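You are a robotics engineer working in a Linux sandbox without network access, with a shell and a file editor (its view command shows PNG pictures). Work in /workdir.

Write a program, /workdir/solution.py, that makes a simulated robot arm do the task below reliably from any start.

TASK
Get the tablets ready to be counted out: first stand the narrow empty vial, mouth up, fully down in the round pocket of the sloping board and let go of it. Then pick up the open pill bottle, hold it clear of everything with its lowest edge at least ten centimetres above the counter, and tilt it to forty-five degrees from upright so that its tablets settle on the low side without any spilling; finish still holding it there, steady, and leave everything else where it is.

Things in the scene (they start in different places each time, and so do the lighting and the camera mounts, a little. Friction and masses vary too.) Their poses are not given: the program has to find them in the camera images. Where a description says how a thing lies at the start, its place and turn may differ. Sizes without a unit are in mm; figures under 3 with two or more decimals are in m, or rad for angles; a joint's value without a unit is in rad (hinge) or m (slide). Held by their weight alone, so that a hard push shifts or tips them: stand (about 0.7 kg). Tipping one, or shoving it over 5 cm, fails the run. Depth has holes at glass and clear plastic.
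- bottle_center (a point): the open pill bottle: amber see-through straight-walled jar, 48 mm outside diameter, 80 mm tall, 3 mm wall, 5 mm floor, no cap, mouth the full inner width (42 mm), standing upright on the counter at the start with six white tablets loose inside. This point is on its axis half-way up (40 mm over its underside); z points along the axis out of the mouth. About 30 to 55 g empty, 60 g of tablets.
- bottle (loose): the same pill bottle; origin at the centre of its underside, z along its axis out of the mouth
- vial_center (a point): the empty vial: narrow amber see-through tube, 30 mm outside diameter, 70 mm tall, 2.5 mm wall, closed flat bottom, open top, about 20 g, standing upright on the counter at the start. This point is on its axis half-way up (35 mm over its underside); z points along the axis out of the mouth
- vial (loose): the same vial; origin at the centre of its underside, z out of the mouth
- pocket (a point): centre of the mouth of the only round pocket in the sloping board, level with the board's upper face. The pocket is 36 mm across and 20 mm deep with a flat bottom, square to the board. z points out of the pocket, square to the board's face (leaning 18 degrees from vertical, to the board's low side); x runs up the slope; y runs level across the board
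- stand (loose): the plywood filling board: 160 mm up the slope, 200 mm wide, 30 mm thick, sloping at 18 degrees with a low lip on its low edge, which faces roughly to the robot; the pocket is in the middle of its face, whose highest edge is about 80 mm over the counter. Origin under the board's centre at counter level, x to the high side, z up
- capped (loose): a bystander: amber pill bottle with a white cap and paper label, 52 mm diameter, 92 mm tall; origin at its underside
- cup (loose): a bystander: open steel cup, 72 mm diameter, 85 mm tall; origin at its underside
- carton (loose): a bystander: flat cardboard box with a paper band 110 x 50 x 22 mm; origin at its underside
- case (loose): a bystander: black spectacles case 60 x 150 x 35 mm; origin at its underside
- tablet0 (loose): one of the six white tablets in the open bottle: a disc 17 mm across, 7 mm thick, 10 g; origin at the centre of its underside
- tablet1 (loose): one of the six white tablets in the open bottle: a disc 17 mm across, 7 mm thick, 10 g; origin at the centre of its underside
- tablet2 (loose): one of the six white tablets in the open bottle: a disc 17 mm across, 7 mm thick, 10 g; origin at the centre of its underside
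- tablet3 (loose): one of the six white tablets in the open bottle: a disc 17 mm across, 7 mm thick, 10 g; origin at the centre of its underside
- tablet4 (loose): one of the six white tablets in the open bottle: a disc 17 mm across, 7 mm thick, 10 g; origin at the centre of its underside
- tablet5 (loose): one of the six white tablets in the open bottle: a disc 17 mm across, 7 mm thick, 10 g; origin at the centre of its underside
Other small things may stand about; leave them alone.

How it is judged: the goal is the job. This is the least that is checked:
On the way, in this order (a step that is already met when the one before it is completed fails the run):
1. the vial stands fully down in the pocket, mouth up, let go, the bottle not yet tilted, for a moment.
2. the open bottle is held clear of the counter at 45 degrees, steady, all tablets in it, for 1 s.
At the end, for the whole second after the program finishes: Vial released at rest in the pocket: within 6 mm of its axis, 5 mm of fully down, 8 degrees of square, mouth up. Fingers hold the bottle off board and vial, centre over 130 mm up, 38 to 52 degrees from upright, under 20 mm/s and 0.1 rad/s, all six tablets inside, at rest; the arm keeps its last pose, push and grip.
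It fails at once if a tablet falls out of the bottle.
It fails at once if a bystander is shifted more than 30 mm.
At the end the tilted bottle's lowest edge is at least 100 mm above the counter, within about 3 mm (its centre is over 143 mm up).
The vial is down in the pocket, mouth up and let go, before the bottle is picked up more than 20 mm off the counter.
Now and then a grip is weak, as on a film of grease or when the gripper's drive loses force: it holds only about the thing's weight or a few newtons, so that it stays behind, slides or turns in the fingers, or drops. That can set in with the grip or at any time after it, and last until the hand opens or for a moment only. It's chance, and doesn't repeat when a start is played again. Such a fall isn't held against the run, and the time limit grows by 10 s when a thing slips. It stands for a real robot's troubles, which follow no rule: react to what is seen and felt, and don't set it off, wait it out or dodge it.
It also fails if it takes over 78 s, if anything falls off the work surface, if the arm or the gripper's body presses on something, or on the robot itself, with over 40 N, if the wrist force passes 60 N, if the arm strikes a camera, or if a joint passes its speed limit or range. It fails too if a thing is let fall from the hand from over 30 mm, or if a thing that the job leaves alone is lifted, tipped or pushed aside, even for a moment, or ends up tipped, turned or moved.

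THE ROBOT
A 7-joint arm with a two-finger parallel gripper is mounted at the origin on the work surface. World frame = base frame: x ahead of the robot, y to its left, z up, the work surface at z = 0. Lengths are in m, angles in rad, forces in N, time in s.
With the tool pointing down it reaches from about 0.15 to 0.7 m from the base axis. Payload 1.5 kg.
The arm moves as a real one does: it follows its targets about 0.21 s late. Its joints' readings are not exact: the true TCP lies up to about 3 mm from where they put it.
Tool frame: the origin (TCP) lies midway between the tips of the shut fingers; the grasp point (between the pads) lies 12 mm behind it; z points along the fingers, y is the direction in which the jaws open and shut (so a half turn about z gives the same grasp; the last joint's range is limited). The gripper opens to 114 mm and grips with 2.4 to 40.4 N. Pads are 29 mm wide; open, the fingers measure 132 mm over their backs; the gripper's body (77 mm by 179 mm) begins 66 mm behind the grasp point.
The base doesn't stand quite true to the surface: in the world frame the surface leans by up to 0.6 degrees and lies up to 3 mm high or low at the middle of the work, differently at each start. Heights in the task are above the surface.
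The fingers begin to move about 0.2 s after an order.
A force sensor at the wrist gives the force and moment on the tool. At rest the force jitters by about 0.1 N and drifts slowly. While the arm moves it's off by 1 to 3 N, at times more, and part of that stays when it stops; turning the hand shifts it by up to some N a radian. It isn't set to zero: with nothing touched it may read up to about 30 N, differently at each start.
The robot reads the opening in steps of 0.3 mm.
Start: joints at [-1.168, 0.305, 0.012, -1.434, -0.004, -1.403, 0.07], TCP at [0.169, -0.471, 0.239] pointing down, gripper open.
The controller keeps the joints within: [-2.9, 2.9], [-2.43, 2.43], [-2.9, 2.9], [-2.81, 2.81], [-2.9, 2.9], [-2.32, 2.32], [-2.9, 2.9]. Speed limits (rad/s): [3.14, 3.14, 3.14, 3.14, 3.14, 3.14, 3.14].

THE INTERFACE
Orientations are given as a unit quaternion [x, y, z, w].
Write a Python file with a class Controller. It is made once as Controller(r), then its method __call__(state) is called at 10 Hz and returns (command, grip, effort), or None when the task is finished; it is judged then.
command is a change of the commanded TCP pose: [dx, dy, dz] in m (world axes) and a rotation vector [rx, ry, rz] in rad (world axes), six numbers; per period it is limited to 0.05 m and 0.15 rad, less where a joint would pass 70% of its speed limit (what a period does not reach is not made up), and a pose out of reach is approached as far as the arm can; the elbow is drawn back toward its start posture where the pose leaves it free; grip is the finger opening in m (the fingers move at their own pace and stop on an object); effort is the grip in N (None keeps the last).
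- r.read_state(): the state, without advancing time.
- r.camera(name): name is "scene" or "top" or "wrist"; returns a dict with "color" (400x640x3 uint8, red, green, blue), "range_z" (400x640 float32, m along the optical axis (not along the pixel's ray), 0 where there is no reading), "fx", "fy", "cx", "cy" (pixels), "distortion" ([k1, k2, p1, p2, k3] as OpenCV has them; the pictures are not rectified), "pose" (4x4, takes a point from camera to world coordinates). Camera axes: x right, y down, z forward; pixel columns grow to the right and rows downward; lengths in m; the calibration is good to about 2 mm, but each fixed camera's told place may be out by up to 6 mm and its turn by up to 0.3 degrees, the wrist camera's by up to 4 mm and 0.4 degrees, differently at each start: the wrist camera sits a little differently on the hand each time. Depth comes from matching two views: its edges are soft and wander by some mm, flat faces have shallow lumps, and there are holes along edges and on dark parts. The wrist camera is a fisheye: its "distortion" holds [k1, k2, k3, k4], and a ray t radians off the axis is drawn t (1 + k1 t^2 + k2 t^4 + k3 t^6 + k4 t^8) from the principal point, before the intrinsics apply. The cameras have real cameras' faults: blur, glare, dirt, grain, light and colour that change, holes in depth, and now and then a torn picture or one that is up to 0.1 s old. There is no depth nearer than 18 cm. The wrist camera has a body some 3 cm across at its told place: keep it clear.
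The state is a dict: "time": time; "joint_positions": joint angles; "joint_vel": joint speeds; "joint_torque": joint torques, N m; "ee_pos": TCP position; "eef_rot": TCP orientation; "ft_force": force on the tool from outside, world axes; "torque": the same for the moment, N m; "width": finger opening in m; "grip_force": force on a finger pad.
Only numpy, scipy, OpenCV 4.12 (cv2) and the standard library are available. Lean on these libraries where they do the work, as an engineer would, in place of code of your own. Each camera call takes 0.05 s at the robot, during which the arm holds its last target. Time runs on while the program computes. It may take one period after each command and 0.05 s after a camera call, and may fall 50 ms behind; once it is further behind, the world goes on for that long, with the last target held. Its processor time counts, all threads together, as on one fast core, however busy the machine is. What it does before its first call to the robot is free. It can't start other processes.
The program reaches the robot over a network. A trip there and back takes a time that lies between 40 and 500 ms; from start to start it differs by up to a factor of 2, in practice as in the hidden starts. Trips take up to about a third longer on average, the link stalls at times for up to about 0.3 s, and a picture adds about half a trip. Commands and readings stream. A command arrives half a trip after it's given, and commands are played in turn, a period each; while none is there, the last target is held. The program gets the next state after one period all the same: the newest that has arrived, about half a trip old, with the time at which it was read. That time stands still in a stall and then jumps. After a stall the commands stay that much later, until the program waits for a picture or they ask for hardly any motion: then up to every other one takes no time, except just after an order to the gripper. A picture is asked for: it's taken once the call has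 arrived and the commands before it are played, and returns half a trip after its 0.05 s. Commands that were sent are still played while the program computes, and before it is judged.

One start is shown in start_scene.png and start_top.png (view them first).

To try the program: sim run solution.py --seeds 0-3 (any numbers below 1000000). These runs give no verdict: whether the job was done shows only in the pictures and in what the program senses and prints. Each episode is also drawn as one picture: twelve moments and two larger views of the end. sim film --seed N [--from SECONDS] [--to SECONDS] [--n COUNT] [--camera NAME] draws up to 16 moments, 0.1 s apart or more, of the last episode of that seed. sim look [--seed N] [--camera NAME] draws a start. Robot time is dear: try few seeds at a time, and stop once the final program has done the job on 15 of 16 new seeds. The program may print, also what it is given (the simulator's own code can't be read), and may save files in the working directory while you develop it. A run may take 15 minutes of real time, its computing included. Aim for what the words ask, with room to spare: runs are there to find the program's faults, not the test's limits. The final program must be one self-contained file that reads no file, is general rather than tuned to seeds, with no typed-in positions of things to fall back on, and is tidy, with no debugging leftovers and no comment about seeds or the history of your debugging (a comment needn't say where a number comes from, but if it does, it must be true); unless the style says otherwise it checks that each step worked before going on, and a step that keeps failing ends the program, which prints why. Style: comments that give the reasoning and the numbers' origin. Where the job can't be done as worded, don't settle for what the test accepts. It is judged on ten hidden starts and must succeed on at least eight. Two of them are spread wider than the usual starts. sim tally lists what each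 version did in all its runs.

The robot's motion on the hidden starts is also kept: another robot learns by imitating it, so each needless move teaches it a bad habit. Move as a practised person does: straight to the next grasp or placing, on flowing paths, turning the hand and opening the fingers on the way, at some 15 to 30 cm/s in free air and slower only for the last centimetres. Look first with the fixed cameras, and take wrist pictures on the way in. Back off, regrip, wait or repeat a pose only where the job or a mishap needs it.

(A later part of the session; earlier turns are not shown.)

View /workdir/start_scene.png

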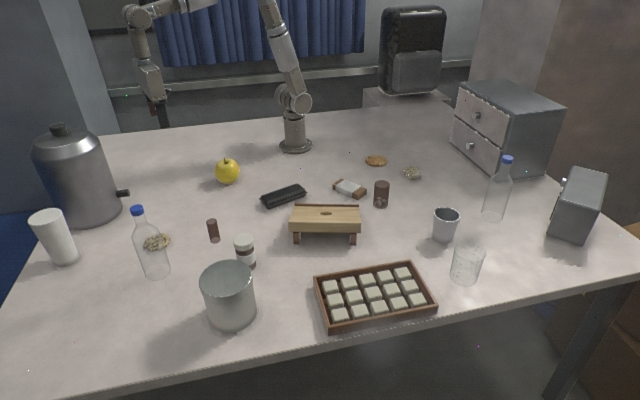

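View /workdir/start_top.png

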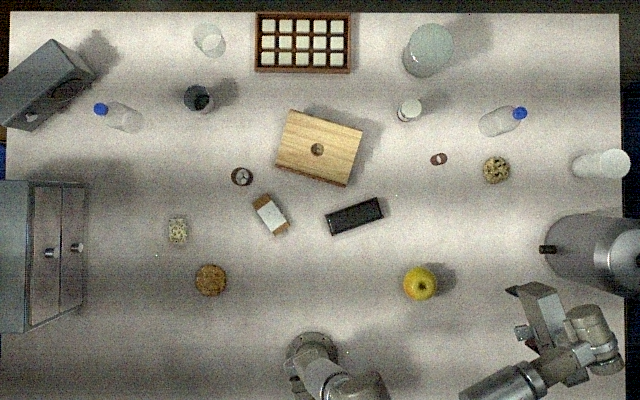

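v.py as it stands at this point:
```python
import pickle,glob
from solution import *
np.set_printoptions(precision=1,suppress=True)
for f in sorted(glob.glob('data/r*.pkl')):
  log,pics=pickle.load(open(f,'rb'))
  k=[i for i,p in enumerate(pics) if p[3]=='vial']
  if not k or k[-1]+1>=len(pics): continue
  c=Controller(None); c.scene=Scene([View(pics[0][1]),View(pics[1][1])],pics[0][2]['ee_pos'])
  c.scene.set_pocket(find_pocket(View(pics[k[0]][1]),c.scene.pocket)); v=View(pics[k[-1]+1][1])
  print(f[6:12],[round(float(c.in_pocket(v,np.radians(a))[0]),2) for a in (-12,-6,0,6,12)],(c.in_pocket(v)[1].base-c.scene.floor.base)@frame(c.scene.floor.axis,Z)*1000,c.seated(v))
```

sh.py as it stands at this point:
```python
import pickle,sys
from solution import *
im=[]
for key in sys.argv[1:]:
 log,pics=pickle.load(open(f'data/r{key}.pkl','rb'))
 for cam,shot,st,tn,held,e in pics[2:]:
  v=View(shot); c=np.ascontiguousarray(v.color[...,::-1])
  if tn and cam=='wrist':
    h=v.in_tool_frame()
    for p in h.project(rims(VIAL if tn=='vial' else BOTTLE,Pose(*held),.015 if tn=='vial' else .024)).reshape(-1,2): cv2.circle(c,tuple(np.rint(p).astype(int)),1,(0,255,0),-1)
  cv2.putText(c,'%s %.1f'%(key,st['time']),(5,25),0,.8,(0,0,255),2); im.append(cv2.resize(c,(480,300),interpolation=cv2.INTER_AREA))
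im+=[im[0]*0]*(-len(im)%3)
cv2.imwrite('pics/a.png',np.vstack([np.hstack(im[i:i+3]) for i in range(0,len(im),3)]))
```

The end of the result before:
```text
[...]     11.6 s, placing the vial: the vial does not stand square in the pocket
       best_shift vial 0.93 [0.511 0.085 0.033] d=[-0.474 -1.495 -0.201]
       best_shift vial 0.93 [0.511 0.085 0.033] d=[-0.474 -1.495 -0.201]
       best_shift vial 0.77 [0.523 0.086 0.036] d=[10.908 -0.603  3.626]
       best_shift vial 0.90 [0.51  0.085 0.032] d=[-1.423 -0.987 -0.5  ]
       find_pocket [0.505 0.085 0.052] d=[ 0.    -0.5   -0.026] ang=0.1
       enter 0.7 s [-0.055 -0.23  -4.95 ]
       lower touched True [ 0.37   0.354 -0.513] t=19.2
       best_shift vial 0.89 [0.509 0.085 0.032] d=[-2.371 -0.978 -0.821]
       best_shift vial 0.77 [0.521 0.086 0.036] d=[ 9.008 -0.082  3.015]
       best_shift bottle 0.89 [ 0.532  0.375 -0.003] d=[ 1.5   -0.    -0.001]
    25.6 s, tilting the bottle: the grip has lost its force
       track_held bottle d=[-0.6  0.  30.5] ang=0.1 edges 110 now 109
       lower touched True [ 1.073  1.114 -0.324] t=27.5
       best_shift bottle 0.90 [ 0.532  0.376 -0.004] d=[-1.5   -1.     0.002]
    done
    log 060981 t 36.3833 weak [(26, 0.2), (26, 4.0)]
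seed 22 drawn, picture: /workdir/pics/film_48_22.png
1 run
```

```bash
cd /workdir; python3 - <<'E'
import pickle,glob
from solution import *
im=[]
for f in sorted(glob.glob('data/r*.pkl'))[:13]:
  log,pics=pickle.load(open(f,'rb'))
  k=[i for i,p in enumerate(pics) if p[3]=='bottle']
  if len(k)<3: continue
  o=[]
  for i in (k[0],k[-1]):
    c=pics[i][1]['color'][180:300,255:385,::-1].astype(float); c=np.clip((c-np.percentile(c,2))/(np.percentile(c,80)-np.percentile(c,2))*220,0,255).astype(np.uint8); o.append(cv2.resize(c,None,fx=2,fy=2,interpolation=cv2.INTER_CUBIC))
  g=Rotation.from_quat(log[-1][0]['eef_rot']).inv().apply(-Z)
  cv2.putText(o[1],'low ->' if g[1]>0 else '<- low',(70,20),0,.7,(0,0,255),2); im.append(np.vstack(o))
  st=log[-1][0]; h=Pose(*pics[k[-1]][4]); R=Rotation.from_quat(st['eef_rot']); b=st['ee_pos']+R.apply(h.base); a=R.apply(h.axis)
  print(f, 'lean %.1f lowest %.0f'%(np.degrees(angle(a,Z)),1000*(b[2]-.024*np.sin(angle(a,Z)))),'speed',np.round(max(np.linalg.norm(log[i][0]['ee_pos']-log[i-1][0]['ee_pos'])/(log[i][0]['time']-log[i-1][0]['time']+1e-3) for i in range(-4,0))*1000,1))
im=im[:12]; cv2.imwrite('pics/a.png',np.vstack([np.hstack(im[:6]),np.hstack(im[6:12])]))
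E
cat solution.py; awk 'length>110' solution.py
```

View /workdir/pics/a.png

```text
data/r002235.pkl lean 45.0 lowest 140 speed 0.5
data/r005329.pkl lean 45.0 lowest 138 speed 1.3
data/r021655.pkl lean 45.0 lowest 142 speed 0.8
data/r032997.pkl lean 45.0 lowest 141 speed 1.4
data/r033253.pkl lean 45.0 lowest 140 speed 4.0
data/r033389.pkl lean 45.0 lowest 143 speed 4.3
data/r038899.pkl lean 45.0 lowest 142 speed 1.2
data/r045823.pkl lean 45.0 lowest 139 speed 1.2
data/r054519.pkl lean 45.0 lowest 146 speed 6.2
data/r058075.pkl lean 45.0 lowest 141 speed 5.7
data/r060981.pkl lean 45.0 lowest 136 speed 2.4
data/r065654.pkl lean 45.0 lowest 138 speed 0.3
"""Stand the vial in the board's pocket, then hold the open pill bottle at 45 degrees.

The amber tubes are found by the holes that their walls leave in the depth pictures: unlike
their colour, these keep their shape in glare and in dim light. The fixed cameras give places
good to about a centimetre, and the wrist camera refines each one on the way in. The pocket has
only 3 mm of play, less than the wrist camera's mounting error, so the held vial and the pocket
are measured in one and the same picture, where that error cancels.

Lengths are in m, angles in rad, forces in N. Sizes come from the task text unless noted.
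"""
from collections import namedtuple

import cv2
import numpy as np
from scipy import ndimage, optimize
from scipy.spatial.transform import Rotation, Slerp

cv2.setNumThreads(1)  # all threads' time is charged, so more of them gain nothing

X, Y, Z = np.eye(3)
PERIOD = 0.1

# grasp_height is the fingertips' height over the tube's underside. Both are taken deep, for room
# to slide in a weak grip, but the tips stay 15 mm off the board when the vial is seated, and the
# bottle's rim stays in the wrist camera's view. The vial's grip is light so that it would slide in
# the fingers sooner than shove the stand.
Tube = namedtuple("Tube", "name radius height wall grasp_height effort")
VIAL = Tube("vial", 0.015, 0.070, 0.0025, 0.035, 10.0)
BOTTLE = Tube("bottle", 0.024, 0.080, 0.003, 0.035, 25.0)
Pose = namedtuple("Pose", "base axis")  # of a tube or of the pocket's mouth: centre and direction

SLOPE = np.radians(18)
BOARD_HALF = np.array([0.080, 0.100])
POCKET_HEIGHT = 0.080 - BOARD_HALF[0] * np.sin(SLOPE)  # half the board below its highest edge
POCKET_RADIUS, POCKET_DEPTH = 0.018, 0.020
TILT = np.radians(45)
TILT_TIME = 1.2  # s: slow enough that the tablets slide and are not thrown
HOLD_HEIGHT = 0.140  # of the tilted bottle's lowest edge: 40 mm more than is asked

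START = np.array([0.169, -0.471, 0.239])  # of the TCP

# The wrist camera in the tool frame, worked out from its told pose and the arm's state at rest.
CAMERA_PLACE = np.array([0.0804, 0.0, -0.1647])
CAMERA_TURN = Rotation.from_euler("ZX", [90, -16.48], degrees=True)

FAST, NEAR, TURN = 0.28, 0.12, 1.0  # speeds: in free air, beside things (m/s), turning (rad/s)
FINGER_GAP = 0.016  # each side of a tube; three times the worst error of the wrist camera's place
REACH = 0.78  # things beyond it cannot be the job's: the arm reaches about 0.7 m
TOUCH = 2.5  # rise in force within 0.4 s; in slow motion the sensor wandered by about 1 N
# Least hole scores. In trials the right tube scored over 0.55 in the fixed cameras, where stray
# holes stayed under 0.42, and 0.8 or more from the wrist. The first guess may be a poor one, since
# the wrist camera checks it.
FAIR_MATCH, GOOD_MATCH, SURE_MATCH = 0.35, 0.45, 0.65
ATTEMPTS = 4


class Mishap(Exception):
    """A step did not work, and may be tried again."""


class Failure(Exception):
    """The job cannot be finished."""


# ---------------------------------------------------------------- geometry

def unit(v):
    return v / np.linalg.norm(v)


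def frame(axis, ahead=X):
    """Rotation matrix with its z along axis and its x as near to ahead as can be."""
    if abs(axis @ ahead) > 0.99:
        ahead = np.roll(ahead, 1)
    x = unit(ahead - axis * (axis @ ahead))
    return np.c_[x, np.cross(axis, x), axis]


def level(heading):
    return np.array([np.cos(heading), np.sin(heading), 0.0])


def bearing(v):
    return np.arctan2(v[1], v[0])


def angle(a, b):
    return np.arccos(np.clip(a @ b, -1, 1))


def hand_along(axis, heading):
    """The hand pointing against axis, with its camera on the side of heading."""
    return Rotation.from_matrix(frame(-axis, level(heading)))


def rims(tube, pose, radius, count=32):
    """Points on circles of this radius at both ends of a tube, 2 x count x 3."""
    t = np.linspace(0, 2 * np.pi, count, endpoint=False)
    ring = radius * np.c_[np.cos(t), np.sin(t)] @ frame(pose.axis)[:, :2].T
    return pose.base + np.array([ring, ring + pose.axis * tube.height])


def square(reach, step, normal=Z):
    """A square grid of offsets in the plane of this normal, n x n x 3."""
    k = np.arange(-reach, reach + step / 2, step)
    return np.stack(np.meshgrid(k, k, indexing="ij"), -1) @ frame(normal)[:, :2].T


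def drop_onto(plane, point):
    """The point of the plane straight under or over this one."""
    return point + Z * ((plane.base - point) @ plane.axis) / plane.axis[2]


def fit_plane(points, guess, bands):
    """Fit a plane to the points within ever narrower bands round the guess."""
    plane = guess
    for band in bands:
        near = points[np.abs((points - plane.base) @ plane.axis) < band]
        if len(near) < 100:
            raise Mishap("too little depth on a surface")
        normal = np.linalg.eigh(np.cov(near.T))[1][:, 0]
        plane = Pose(near.mean(0), normal * np.sign(normal[2]))
    return Pose(drop_onto(plane, guess.base), plane.axis)


class View:
    """One picture with its camera model."""

    def __init__(self, shot):
        self.shot = shot
        self.color, self.depth = shot["color"], shot["range_z"]
        self.holes = (self.depth <= 0).astype(np.float32)
        self.K = np.array([[shot["fx"], 0, shot["cx"]], [0, shot["fy"], shot["cy"]], [0, 0, 1]])
        self.distortion = np.asarray(shot["distortion"], float)
        self.lens = cv2.fisheye if len(self.distortion) == 4 else cv2
        self.R, self.t = shot["pose"][:3, :3], shot["pose"][:3, 3]

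    def in_tool_frame(self):
        """The same wrist picture, for measuring what the hand holds."""
        view = View(self.shot)
        view.R, view.t = CAMERA_TURN.as_matrix(), CAMERA_PLACE
        return view

    def project(self, points):
        local = ((points - self.t) @ self.R).reshape(-1, 1, 3)
        pixels = self.lens.projectPoints(local, np.zeros(3), np.zeros(3), self.K, self.distortion)[0]
        return pixels.reshape(points.shape[:-1] + (2,))

    def rays(self, pixels):
        """Directions through the pixels, scaled to unit depth."""
        flat = self.lens.undistortPoints(pixels.reshape(-1, 1, 2).astype(float), self.K, self.distortion)
        return np.c_[flat[:, 0], np.ones(len(flat))] @ self.R.T

    def cloud(self, step):
        v, u = np.multiply(np.nonzero(self.depth[::step, ::step] > 0), step)
        if not len(u):
            raise Mishap("a picture has no depth")
        return self.t + self.rays(np.c_[u, v]) * self.depth[v, u, None]

    def surface(self, guess, radius):
        """The flat surface round guess.base."""
        points = self.cloud(3)
        near = np.linalg.norm(points - guess.base, axis=1) < radius
        return fit_plane(points[near], guess, (0.018, 0.008, 0.004, 0.002))


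def sample(image, pixels, order=1):
    return ndimage.map_coordinates(image, [pixels[..., 1], pixels[..., 0]], order=order, mode="nearest")


# ---------------------------------------------------------------- the tubes

def hole_match(view, tube, pose, shifts):
    """How well the depth holes match the tube's wall at each shift of its pose (1 is perfect).

    The score is the share of holes on the wall less their share beside it and in the window where
    one looks straight through, so that holes of another size, as from glare or glass, score low.
    """
    outer, inner = (view.project(rims(tube, pose, r)) for r in (tube.radius, tube.radius - tube.wall))
    band = 5 if view.lens is cv2.fisheye else 2  # pixels: about 3 to 5 mm in each camera
    corner = np.floor(outer.min((0, 1))).astype(int) - band - 1
    size = np.ceil(outer.max((0, 1))).astype(int) + band + 2 - corner

    def fill(pixels):
        hull = cv2.convexHull(np.rint((pixels.reshape(-1, 2) - corner) * 16).astype(np.int32))
        return cv2.fillConvexPoly(np.zeros(size[::-1], np.uint8), hull, 1, shift=4)

    body = fill(outer)
    wall = body & ~(fill(inner[0]) & fill(inner[1]))
    beside = cv2.dilate(body, np.ones((2 * band + 1,) * 2, np.uint8)) - wall
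    template = (wall / max(wall.sum(), 1) - beside / beside.sum()).astype(np.float32)
    middle = pose.base + pose.axis * tube.height / 2
    moved = view.project(middle + shifts) - view.project(middle)
    pad = int(np.abs(moved).max()) + 2
    patch = cv2.getRectSubPix(view.holes, (size + 2 * pad).tolist(), (corner + (size - 1) / 2).tolist())
    return sample(cv2.matchTemplate(patch, template, cv2.TM_CCORR), moved + pad)


def best_shift(views, tube, pose, shifts):
    """The best score over the shifts, averaged over the views, and the pose that gets it."""
    scores = [hole_match(view, tube, pose, shifts) for view in views]
    if len(views) > 1:  # the cameras disagree by some millimetres: allow each one grid step
        scores = [ndimage.maximum_filter(score, 3) for score in scores]
    score = np.mean(scores, 0)
    best = np.unravel_index(score.argmax(), score.shape)
    return score[best], Pose(pose.base + shifts[best], pose.axis)


def hole_rays(view, tube):
    """Rays through those depth holes that are roughly as large as the tube would look."""
    speck = np.ones((2, 2), np.uint8)
    holes = cv2.morphologyEx(cv2.morphologyEx(view.holes.astype(np.uint8), cv2.MORPH_OPEN, speck),
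                             cv2.MORPH_CLOSE, speck)
    _, _, stats, centres = cv2.connectedComponentsWithStats(holes)
    rays = view.rays(np.nan_to_num(centres))
    depth = view.t[2] / np.maximum(-rays[:, 2], 1e-3)
    share = stats[:, cv2.CC_STAT_AREA] * (depth / view.K[0, 0]) ** 2 / (2 * tube.radius * tube.height)
    return rays[(share > 0.1) & (share < 5)]


def find_standing(views, tube, avoid=()):
    """The best score and pose for the tube standing on the counter, away from the places to avoid."""
    found = [(0.0, None)]
    for view in views:
        for ray in hole_rays(view, tube):
            base = (view.t + ray * (tube.height / 2 - view.t[2]) / ray[2]) * [1, 1, 0]
            if base[0] > 0 and np.linalg.norm(base) < REACH:
                score, pose = best_shift(views, tube, Pose(base, Z), square(0.030, 0.002))
                if all(np.linalg.norm(pose.base - place) > 0.030 for place in avoid):
                    found.append((score, pose))
    return max(found, key=lambda f: f[0])


def outline(view, tube, pose):
    """Points along the tube's silhouette, some 3 pixels apart, and their outward pixel normals."""
    points = rims(tube, pose, tube.radius, 48).reshape(-1, 3)
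    pixels = view.project(points)
    hull = cv2.convexHull(pixels.astype(np.float32), returnPoints=False)[:, 0]
    loop = np.r_[hull, hull[0]]
    edges = np.diff(pixels[loop], axis=0)
    lengths = np.linalg.norm(edges, axis=1)
    along = np.r_[0, np.cumsum(lengths)]
    stops = np.arange(1.0, along[-1], 3.0)
    normals = (edges[:, ::-1] * [1, -1] / lengths[:, None])[np.searchsorted(along, stops) - 1]
    return np.transpose([np.interp(stops, along, c) for c in points[loop].T]), normals


def hole_edges(holes, pixels, normals, reach):
    """Distance along each normal to the nearest place where the hole ends; nan if none in reach."""
    steps = np.arange(-reach, reach + 0.1, 0.5)
    profile = sample(holes, pixels[:, None] + steps[:, None] * normals[:, None]) - 0.5
    inside, outside = profile[:, :-1], profile[:, 1:]
    place = steps[:-1] + 0.5 * inside / np.maximum(inside - outside, 1e-6)
    place = np.where((inside > 0) & (outside <= 0), place, np.inf)
    nearest = place[np.arange(len(place)), np.abs(place).argmin(1)]
    return np.where(np.isfinite(nearest), nearest, np.nan)


def fit_held(view, tube, prior, spread, start=(0, 0, 0, 0)):
    """Fit the silhouette of a held tube in the tool frame.

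    The flat pads leave it four freedoms: x, y (only through the camera's error), z and a turn
    about the jaws' axis. spread is how far each is expected to lie from the prior. Where the
    fingers cover the outline no edge is found. Returns the number of edge points that fit, and
    the pose.
    """
    holes = cv2.GaussianBlur(cv2.medianBlur(view.holes, 3), (0, 0), 0.8)
    pivot = -0.012 * Z  # the grasp point

    def place(change, points):
        return Rotation.from_rotvec(change[3] * Y).apply(points - pivot) + pivot + change[:3]

    def pose_at(change):
        return Pose(place(change, prior.base), Rotation.from_rotvec(change[3] * Y).apply(prior.axis))

    change = np.array(start, float)
    for reach in (14, 6, 3):
        points, normals = outline(view, tube, pose_at(change))
        pixels = view.project(points)
        gaps = hole_edges(holes, pixels, normals, reach)
        seen = ~np.isnan(gaps)
        if seen.sum() < 10:
            return 0, prior
        at_prior = Rotation.from_rotvec(-change[3] * Y).apply(points[seen] - pivot - change[:3]) + pivot
        edge = (pixels + gaps[:, None] * normals)[seen]

        def misfit(c):
            off = ((view.project(place(c, at_prior)) - edge) * normals[seen]).sum(1)
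            # Far edges, such as the fingers', count for little; neighbouring points err together.
            return np.r_[0.5 * np.arcsinh(off), c / spread]

        change = optimize.least_squares(misfit, change, x_scale=spread, max_nfev=12).x
    points, normals = outline(view, tube, pose_at(change))
    return int((np.abs(hole_edges(holes, view.project(points), normals, 3)) < 1.2).sum()), pose_at(change)


def track_held(view, tube, held, edges):
    """The held tube's pose now, or None; when it was taken it showed that many edge points."""
    count, pose = fit_held(view, tube, held, np.array([0.0004, 0.001, 0.0004, 0.005]))
    if count > 0.8 * edges and not slid(pose, held, 0.001):
        return pose
    loose = np.array([0.003, 0.001, 0.015, 0.2])
    best = 0, None
    for turn in (0, -0.25, 0.25, -0.5, 0.5):
        for slide in (0, 0.012, -0.012, 0.024):
            best = max(best, fit_held(view, tube, held, loose, (0, 0, slide, turn)), key=lambda f: f[0])
            if best[0] > 0.85 * edges:
                return best[1]
    return best[1] if best[0] > 0.4 * edges else None


def slid(pose, before, limit):
    return np.linalg.norm(pose.base - before.base) > limit


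# ---------------------------------------------------------------- the board and the other things

def find_pocket(view, guess):
    """The pocket's mouth in a wrist picture, to about half a millimetre."""
    face = view.surface(guess, 0.065)
    step, reach = 0.0005, 0.050
< truncated lines 334-572 >
...e, self.rot, NEAR)]
        if np.linalg.norm((goal - start)[:2]) > 0.06:
            if start[2] < height:
                legs.append((np.r_[start[:2], height], self.rot, 0.8 * FAST))
            if goal[2] < height:
                legs.append((np.r_[goal[:2], height], rot, FAST))
        return legs + [(goal, rot, FAST)]

    def carrying(self, pose, heading):
        """The hand's position and orientation that put the held tube at pose."""
        rot = Rotation.from_matrix(frame(-pose.axis, level(heading)) @ frame(-self.held.axis).T)
        return pose.base - rot.apply(self.held.base), rot

    def enter(self, mouth):
        """Steer the held vial through the pocket's mouth.

        A joint that reverses sticks until the tool is up to 4 mm off its line (measured), more than
        the pocket's play. So the measured offset is steered against, with a gain under one for the
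        arm's lag, and while it is large the vial does not go on.
        """
        line = mouth.base - self.rot.apply(self.held.base)
        target, trim, bumps = (self.pos - line) @ mouth.axis, np.zeros(3), 0
        forces = [self.state["ft_force"]] * 5
        for _ in range(60):
            offset = self.load_base() - mouth.base
            height = offset @ mouth.axis
            aside = offset - height * mouth.axis
            forces.append(self.state["ft_force"])
            if (forces[-1] - forces[-5]) @ mouth.axis > TOUCH:
                target, bumps, forces = 0.004, bumps + 1, [forces[-1]] * 5
                if bumps > 1:
                    break
            elif height < -0.004:
                return
            elif np.linalg.norm(aside) < 0.0018:
                target = max(target - 0.025 * PERIOD, -0.016)
            else:
                trim -= 0.15 * aside
            yield from self.step(line + target * mouth.axis + trim - 0.6 * aside, self.rot)
        yield from self.move((self.pos + 0.02 * mouth.axis, self.rot, NEAR))
        raise Mishap("the vial does not go into the pocket")

    def lower(self, floor):
        """Lower the held tube on to the floor; return whether the touch was felt.

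        A touch shows about 0.4 s late and the arm is stiff (3 N/mm, measured), hence 8 mm/s for
        the last 3 mm. A weak grip gives way unfelt, so the search ends 2 mm under the floor.
        """
        forces, touched = [self.state["ft_force"]] * 4, False
        for _ in range(40):
            left = (self.pos + self.rot.apply(self.held.base) - floor.base) @ floor.axis
            speed = 0.008 if left < 0.003 else 0.030
            yield from self.step(self.pos - floor.axis * speed * PERIOD, self.rot)
            forces.append(self.state["ft_force"])
            touched = (forces[-1] - forces[-5]) @ floor.axis > TOUCH
            if touched or (self.load_base() - floor.base) @ floor.axis < -0.002:
                break
        # Take back what the arm has not yet followed, so that it only just presses.
        ahead = (self.state["ee_pos"] - self.pos) @ floor.axis
        yield from self.step(self.pos + floor.axis * max(ahead - 0.001, 0), self.rot)
        return touched

    def let_go(self, tube):
        self.tube, self.grip = None, 2 * (tube.radius + FINGER_GAP)
        for _ in range(20):
            if self.state["width"] > 2 * tube.radius + 0.010:
                return
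            yield from self.wait(1)
        raise Failure("the fingers do not open")

    def close(self, tube):
        """Close on the tube and return a picture of it; a grip that feels weak is taken afresh."""
        firm = 0.3 * tube.effort
        for _ in range(3):
            self.grip = 0.0
            for _ in range(12):  # the fingers need about 0.7 s
                yield from self.wait(1)
                if self.state["grip_force"] > firm:
                    break
            view = self.look()
            if abs(self.state["width"] - 2 * tube.radius) > 0.004:
                break
            if self.state["grip_force"] > firm:
                return view
            yield from self.let_go(tube)
        raise Mishap(f"the fingers do not grip the {tube.name}")

    # ---- steps

    def survey(self):
        """Find the board and both tubes with the fixed cameras."""
        views = [self.look("top"), self.look("scene")]
        self.scene = Scene(views, self.state["ee_pos"])
        for tube in (BOTTLE, VIAL):  # the larger first, so that it is not taken for the smaller
            score, pose = find_standing(views, tube, self.taken_places(tube))
            if score < FAIR_MATCH:
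                yield from self.wait(3)  # glare comes and goes
                raise Mishap(f"the {tube.name} is not to be seen")
            self.scene.tubes[tube] = pose

    def taken_places(self, tube):
        return self.empty_places + [pose.base for other, pose in self.scene.tubes.items() if other is not tube]

    def pick(self, tube):
        """Go to the standing tube, sight it on the way down and close on it."""
        pose = self.scene.tubes[tube]
        in_pocket = pose is self.scene.floor  # only after a mishap
        up, sunk = (pose.axis, POCKET_DEPTH) if in_pocket else (Z, 0.0)
        offsets = np.radians(np.arange(-90, 91, 15))
        headings = bearing(-up if in_pocket else pose.base) + offsets
        turns = [hand_along(up, heading) for heading in headings]
        # A quarter turn of the hand is worth about 12 mm of room.
        cost = self.scene.crowding(tube, pose.base + up * tube.grasp_height, turns) + 1.5 * np.abs(offsets)
        self.heading, rot = headings[cost.argmin()], turns[cost.argmin()]
        self.grip, self.effort = 2 * (tube.radius + FINGER_GAP), tube.effort
        hover = pose.base + up * (tube.height + 0.050)
        if np.linalg.norm(hover - self.pos) > 0.08:
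            # Coming straight down, a picture that is a little old still gives the right place.
            yield from self.move(*self.travel(hover + 0.05 * up, rot, tube), (hover, rot, 0.15), blend=5)
        else:
            yield from self.move((hover, rot, NEAR))

        def footing(view):
            surface = view.surface(Pose(pose.base + sunk * up, up), 0.065 if in_pocket else 0.12)
            return Pose(surface.base - sunk * up, surface.axis)

        for _ in range(2):  # one picture may be torn
            view = self.look()
            ground = footing(view)
            score, seen = best_shift([view], tube, ground, square(0.030, 0.0005, ground.axis))
            if score > SURE_MATCH:
                break
        else:
            self.empty_places.append(pose.base)
            raise Mishap(f"the {tube.name} is not where it was expected")
        pose = seen
        if not in_pocket:
            self.scene.tubes[tube] = pose
        yield from self.move((pose.base + up * (tube.height + 0.025), rot, NEAR),
                             (pose.base + up * tube.grasp_height, rot, NEAR), blend=3)
        view = yield from self.close(tube)
        self.resync()

        # It still stands, which fixes its height in the hand and, on the counter, its lean too.
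        hand, ground = view.in_tool_frame(), footing(view)
        to_tool = hand.R @ view.R.T
        prior = Pose(hand.t + to_tool @ (ground.base - view.t), to_tool @ ground.axis)
        self.edges, self.held = fit_held(hand, tube, prior,
                                         np.array([0.004, 0.004, 0.0003, 0.2 if in_pocket else 0.01]))
        if self.edges < 30:  # a good grasp shows about 70 or more
            raise Mishap(f"the {tube.name} does not sit right in the fingers")
        self.tube = tube

    def insert(self):
        """Carry the held vial to the pocket, seat it and let go."""
        pocket = self.scene.pocket
        heading = bearing(-pocket.axis)
        # 80 mm out and 10 mm down the slope, the camera sees the whole pocket past the vial.
        sight = pocket.base + 0.080 * pocket.axis - 0.010 * frame(pocket.axis, Z)[:, 0]
        pos, rot = self.carrying(Pose(sight, pocket.axis), heading)
        yield from self.move(*self.travel(pos + 0.025 * pocket.axis, rot, VIAL, self.pos + 0.015 * Z),
                             (pos, rot, NEAR), blend=5)
        yield from self.settle(0.010)

        self.scene.set_pocket(find_pocket(self.watch_load(), pocket))
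        pocket, floor, normal = self.scene.pocket, self.scene.floor, self.scene.pocket.axis
        pos, rot = self.carrying(pocket, heading)
        yield from self.move((pos + 0.040 * normal, rot, NEAR), (pos + 0.006 * normal, rot, 0.08), blend=3)
        yield from self.enter(pocket)
        if not (yield from self.lower(floor)):
            # Unfelt, the vial may have stopped on the rim and slid up through a weak grip.
            self.watch_load()
            if (self.load_base() - floor.base) @ normal > 0.012:
                raise Mishap("the vial has stopped on the pocket's rim")
        yield from self.let_go(VIAL)
        self.scene.tubes[VIAL] = floor
        rise = VIAL.height + 0.020 - (self.pos - floor.base) @ normal  # the tips clear its mouth by 20 mm
        yield from self.move((self.pos + rise * normal, self.rot, 0.15), blend=3)
        if not any(self.seated(self.look()) for _ in range(2)):
            raise Mishap("the vial does not stand square in the pocket")

    def in_pocket(self, view, lean=0.0):
        """The best score and pose for the vial in the pocket, leaning down the slope by this much."""
        floor = self.scene.floor
        axis = floor.axis * np.cos(lean) - frame(floor.axis, Z)[:, 0] * np.sin(lean)
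        return best_shift([view], VIAL, Pose(floor.base, axis), square(0.020, 0.0005, floor.axis))

    def seated(self, view):
        """Whether the vial stands in the pocket, within its play and nearer square than 12 degrees."""
        score, seen = self.in_pocket(view)
        leaning = self.in_pocket(view, np.radians(12))[0]
        return score > max(SURE_MATCH, leaning) and not slid(seen, self.scene.floor, 0.006)

    def tilt(self):
        """Lift the held bottle, tilt it and see that it stays so."""
        start, taken = self.scene.tubes[BOTTLE].base, self.held
        self.least_grip = 2.0  # the full bottle weighs about 1 N
        # A slip is harmless this low, and would spill the tablets higher up.
        yield from self.move((self.pos + 0.025 * Z, self.rot, 0.10), blend=3)
        self.watch_load()
        if slid(self.held, taken, 0.003):
            raise Mishap("the bottle slides in the fingers")

        # Tilting sideways keeps the wrist far from its singularity and lays the bottle on the lower
        # finger, where its weight cannot turn it. The hand leans to the middle of the counter.
        heading = bearing(start)
        side = level(heading - np.copysign(np.pi / 2, heading))
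        axis = Z * np.cos(TILT) + side * np.sin(TILT)
        clear = self.scene.travel_height(start, start + 0.06 * side, BOTTLE, 0.0)
        base = start + Z * (max(HOLD_HEIGHT, clear) + BOTTLE.radius * np.sin(TILT))
        pos, rot = self.carrying(Pose(base, axis), heading)
        pos[:2] = self.pos[:2]
        yield from self.move((np.r_[pos[:2], clear], self.rot, 0.16),
                             (pos - 0.02 * Z, hand_along(Z, heading), 0.16),
                             (pos, rot, 0.02 / TILT_TIME), blend=5)

        # Watch it until it has kept still in the hand for 1.5 s: the arm's lag and the second asked.
        since, steady = self.state["time"], self.held
        while self.state["time"] < since + 1.5:
            self.watch_load()
            lean = angle(self.rot.apply(self.held.axis), Z)
            if slid(self.held, taken, 0.012) or abs(lean - TILT) > np.radians(3):
                raise Mishap("the bottle has slipped in the fingers")
            if slid(self.held, steady, 0.002):
                since, steady = self.state["time"], self.held
            yield from self.wait(2)
        if angle(self.measured().apply(Z), self.rot.apply(Z)) > np.radians(2):
            raise Mishap("the arm has not reached the tilt")

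    # ---- mishaps

    def put_back(self):
        """Stand the held bottle where it came from, to take it afresh."""
        spot = self.scene.tubes[BOTTLE]
        for height in (0.035, 0.008):  # looking again on the way, as it may still be sliding
            self.watch_load()
            pos, rot = self.carrying(spot, self.heading)
            if self.pos[2] > pos[2] + height:
                yield from self.move((np.r_[pos[:2], self.pos[2]], rot, NEAR), (pos + height * Z, rot, NEAR))
        yield from self.lower(spot)
        yield from self.let_go(BOTTLE)

    def find_again(self, tube):
        """Open the hand, rise clear and look for the tube; return True if it is seated in the pocket."""
        yield from self.let_go(tube)
        last = self.scene.tubes[tube]
        height = max(self.pos[2], last.base[2] + tube.height + 0.050)
        yield from self.move((np.r_[self.pos[:2], height], self.rot, 0.15))
        yield from self.settle(0.008)
        view = self.look()
        if tube is VIAL and self.in_pocket(view)[0] > SURE_MATCH:
            self.scene.tubes[VIAL] = self.scene.floor
            return self.seated(view)
        score, pose = find_standing([view], tube)
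        if score > SURE_MATCH:
            self.scene.tubes[tube] = pose
        elif any(place is last.base for place in self.empty_places):
            score, pose = find_standing([self.look("top"), self.look("scene")], tube, self.taken_places(tube))
            if score < GOOD_MATCH:
                # The clear floor does not show, so a fallen vial could not be stood mouth up for sure.
                raise Failure(f"the {tube.name} is not standing anywhere in sight: it may have fallen over")
            self.scene.tubes[tube] = pose
        return False  # if it was not seen, the hand may be hiding it where it last stood

    def place_vial(self, again):
        if not self.tube:
            if again and (yield from self.find_again(VIAL)):
                return
            yield from self.pick(VIAL)
        yield from self.insert()

    def hold_bottle(self, again):
        if self.tube:
            yield from self.put_back()
        if again:
            yield from self.find_again(BOTTLE)
        yield from self.pick(BOTTLE)
        yield from self.tilt()

    def run(self):
        for what, stage in (("looking", lambda again: self.survey()),
                            ("placing the vial", self.place_vial), ("tilting the bottle", self.hold_bottle)):
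            for attempt in range(ATTEMPTS):
                try:
                    yield from stage(attempt > 0)
                    break
                except Mishap as mishap:
                    self.least_grip = 0.0
                    print(f"{self.state['time']:.1f} s, {what}: {mishap}")
            else:
                raise Failure(f"{what} failed {ATTEMPTS} times")
        return self.empty_places + [pose.base for other, pose in self.scene.tubes.items() if other is not tube]
```

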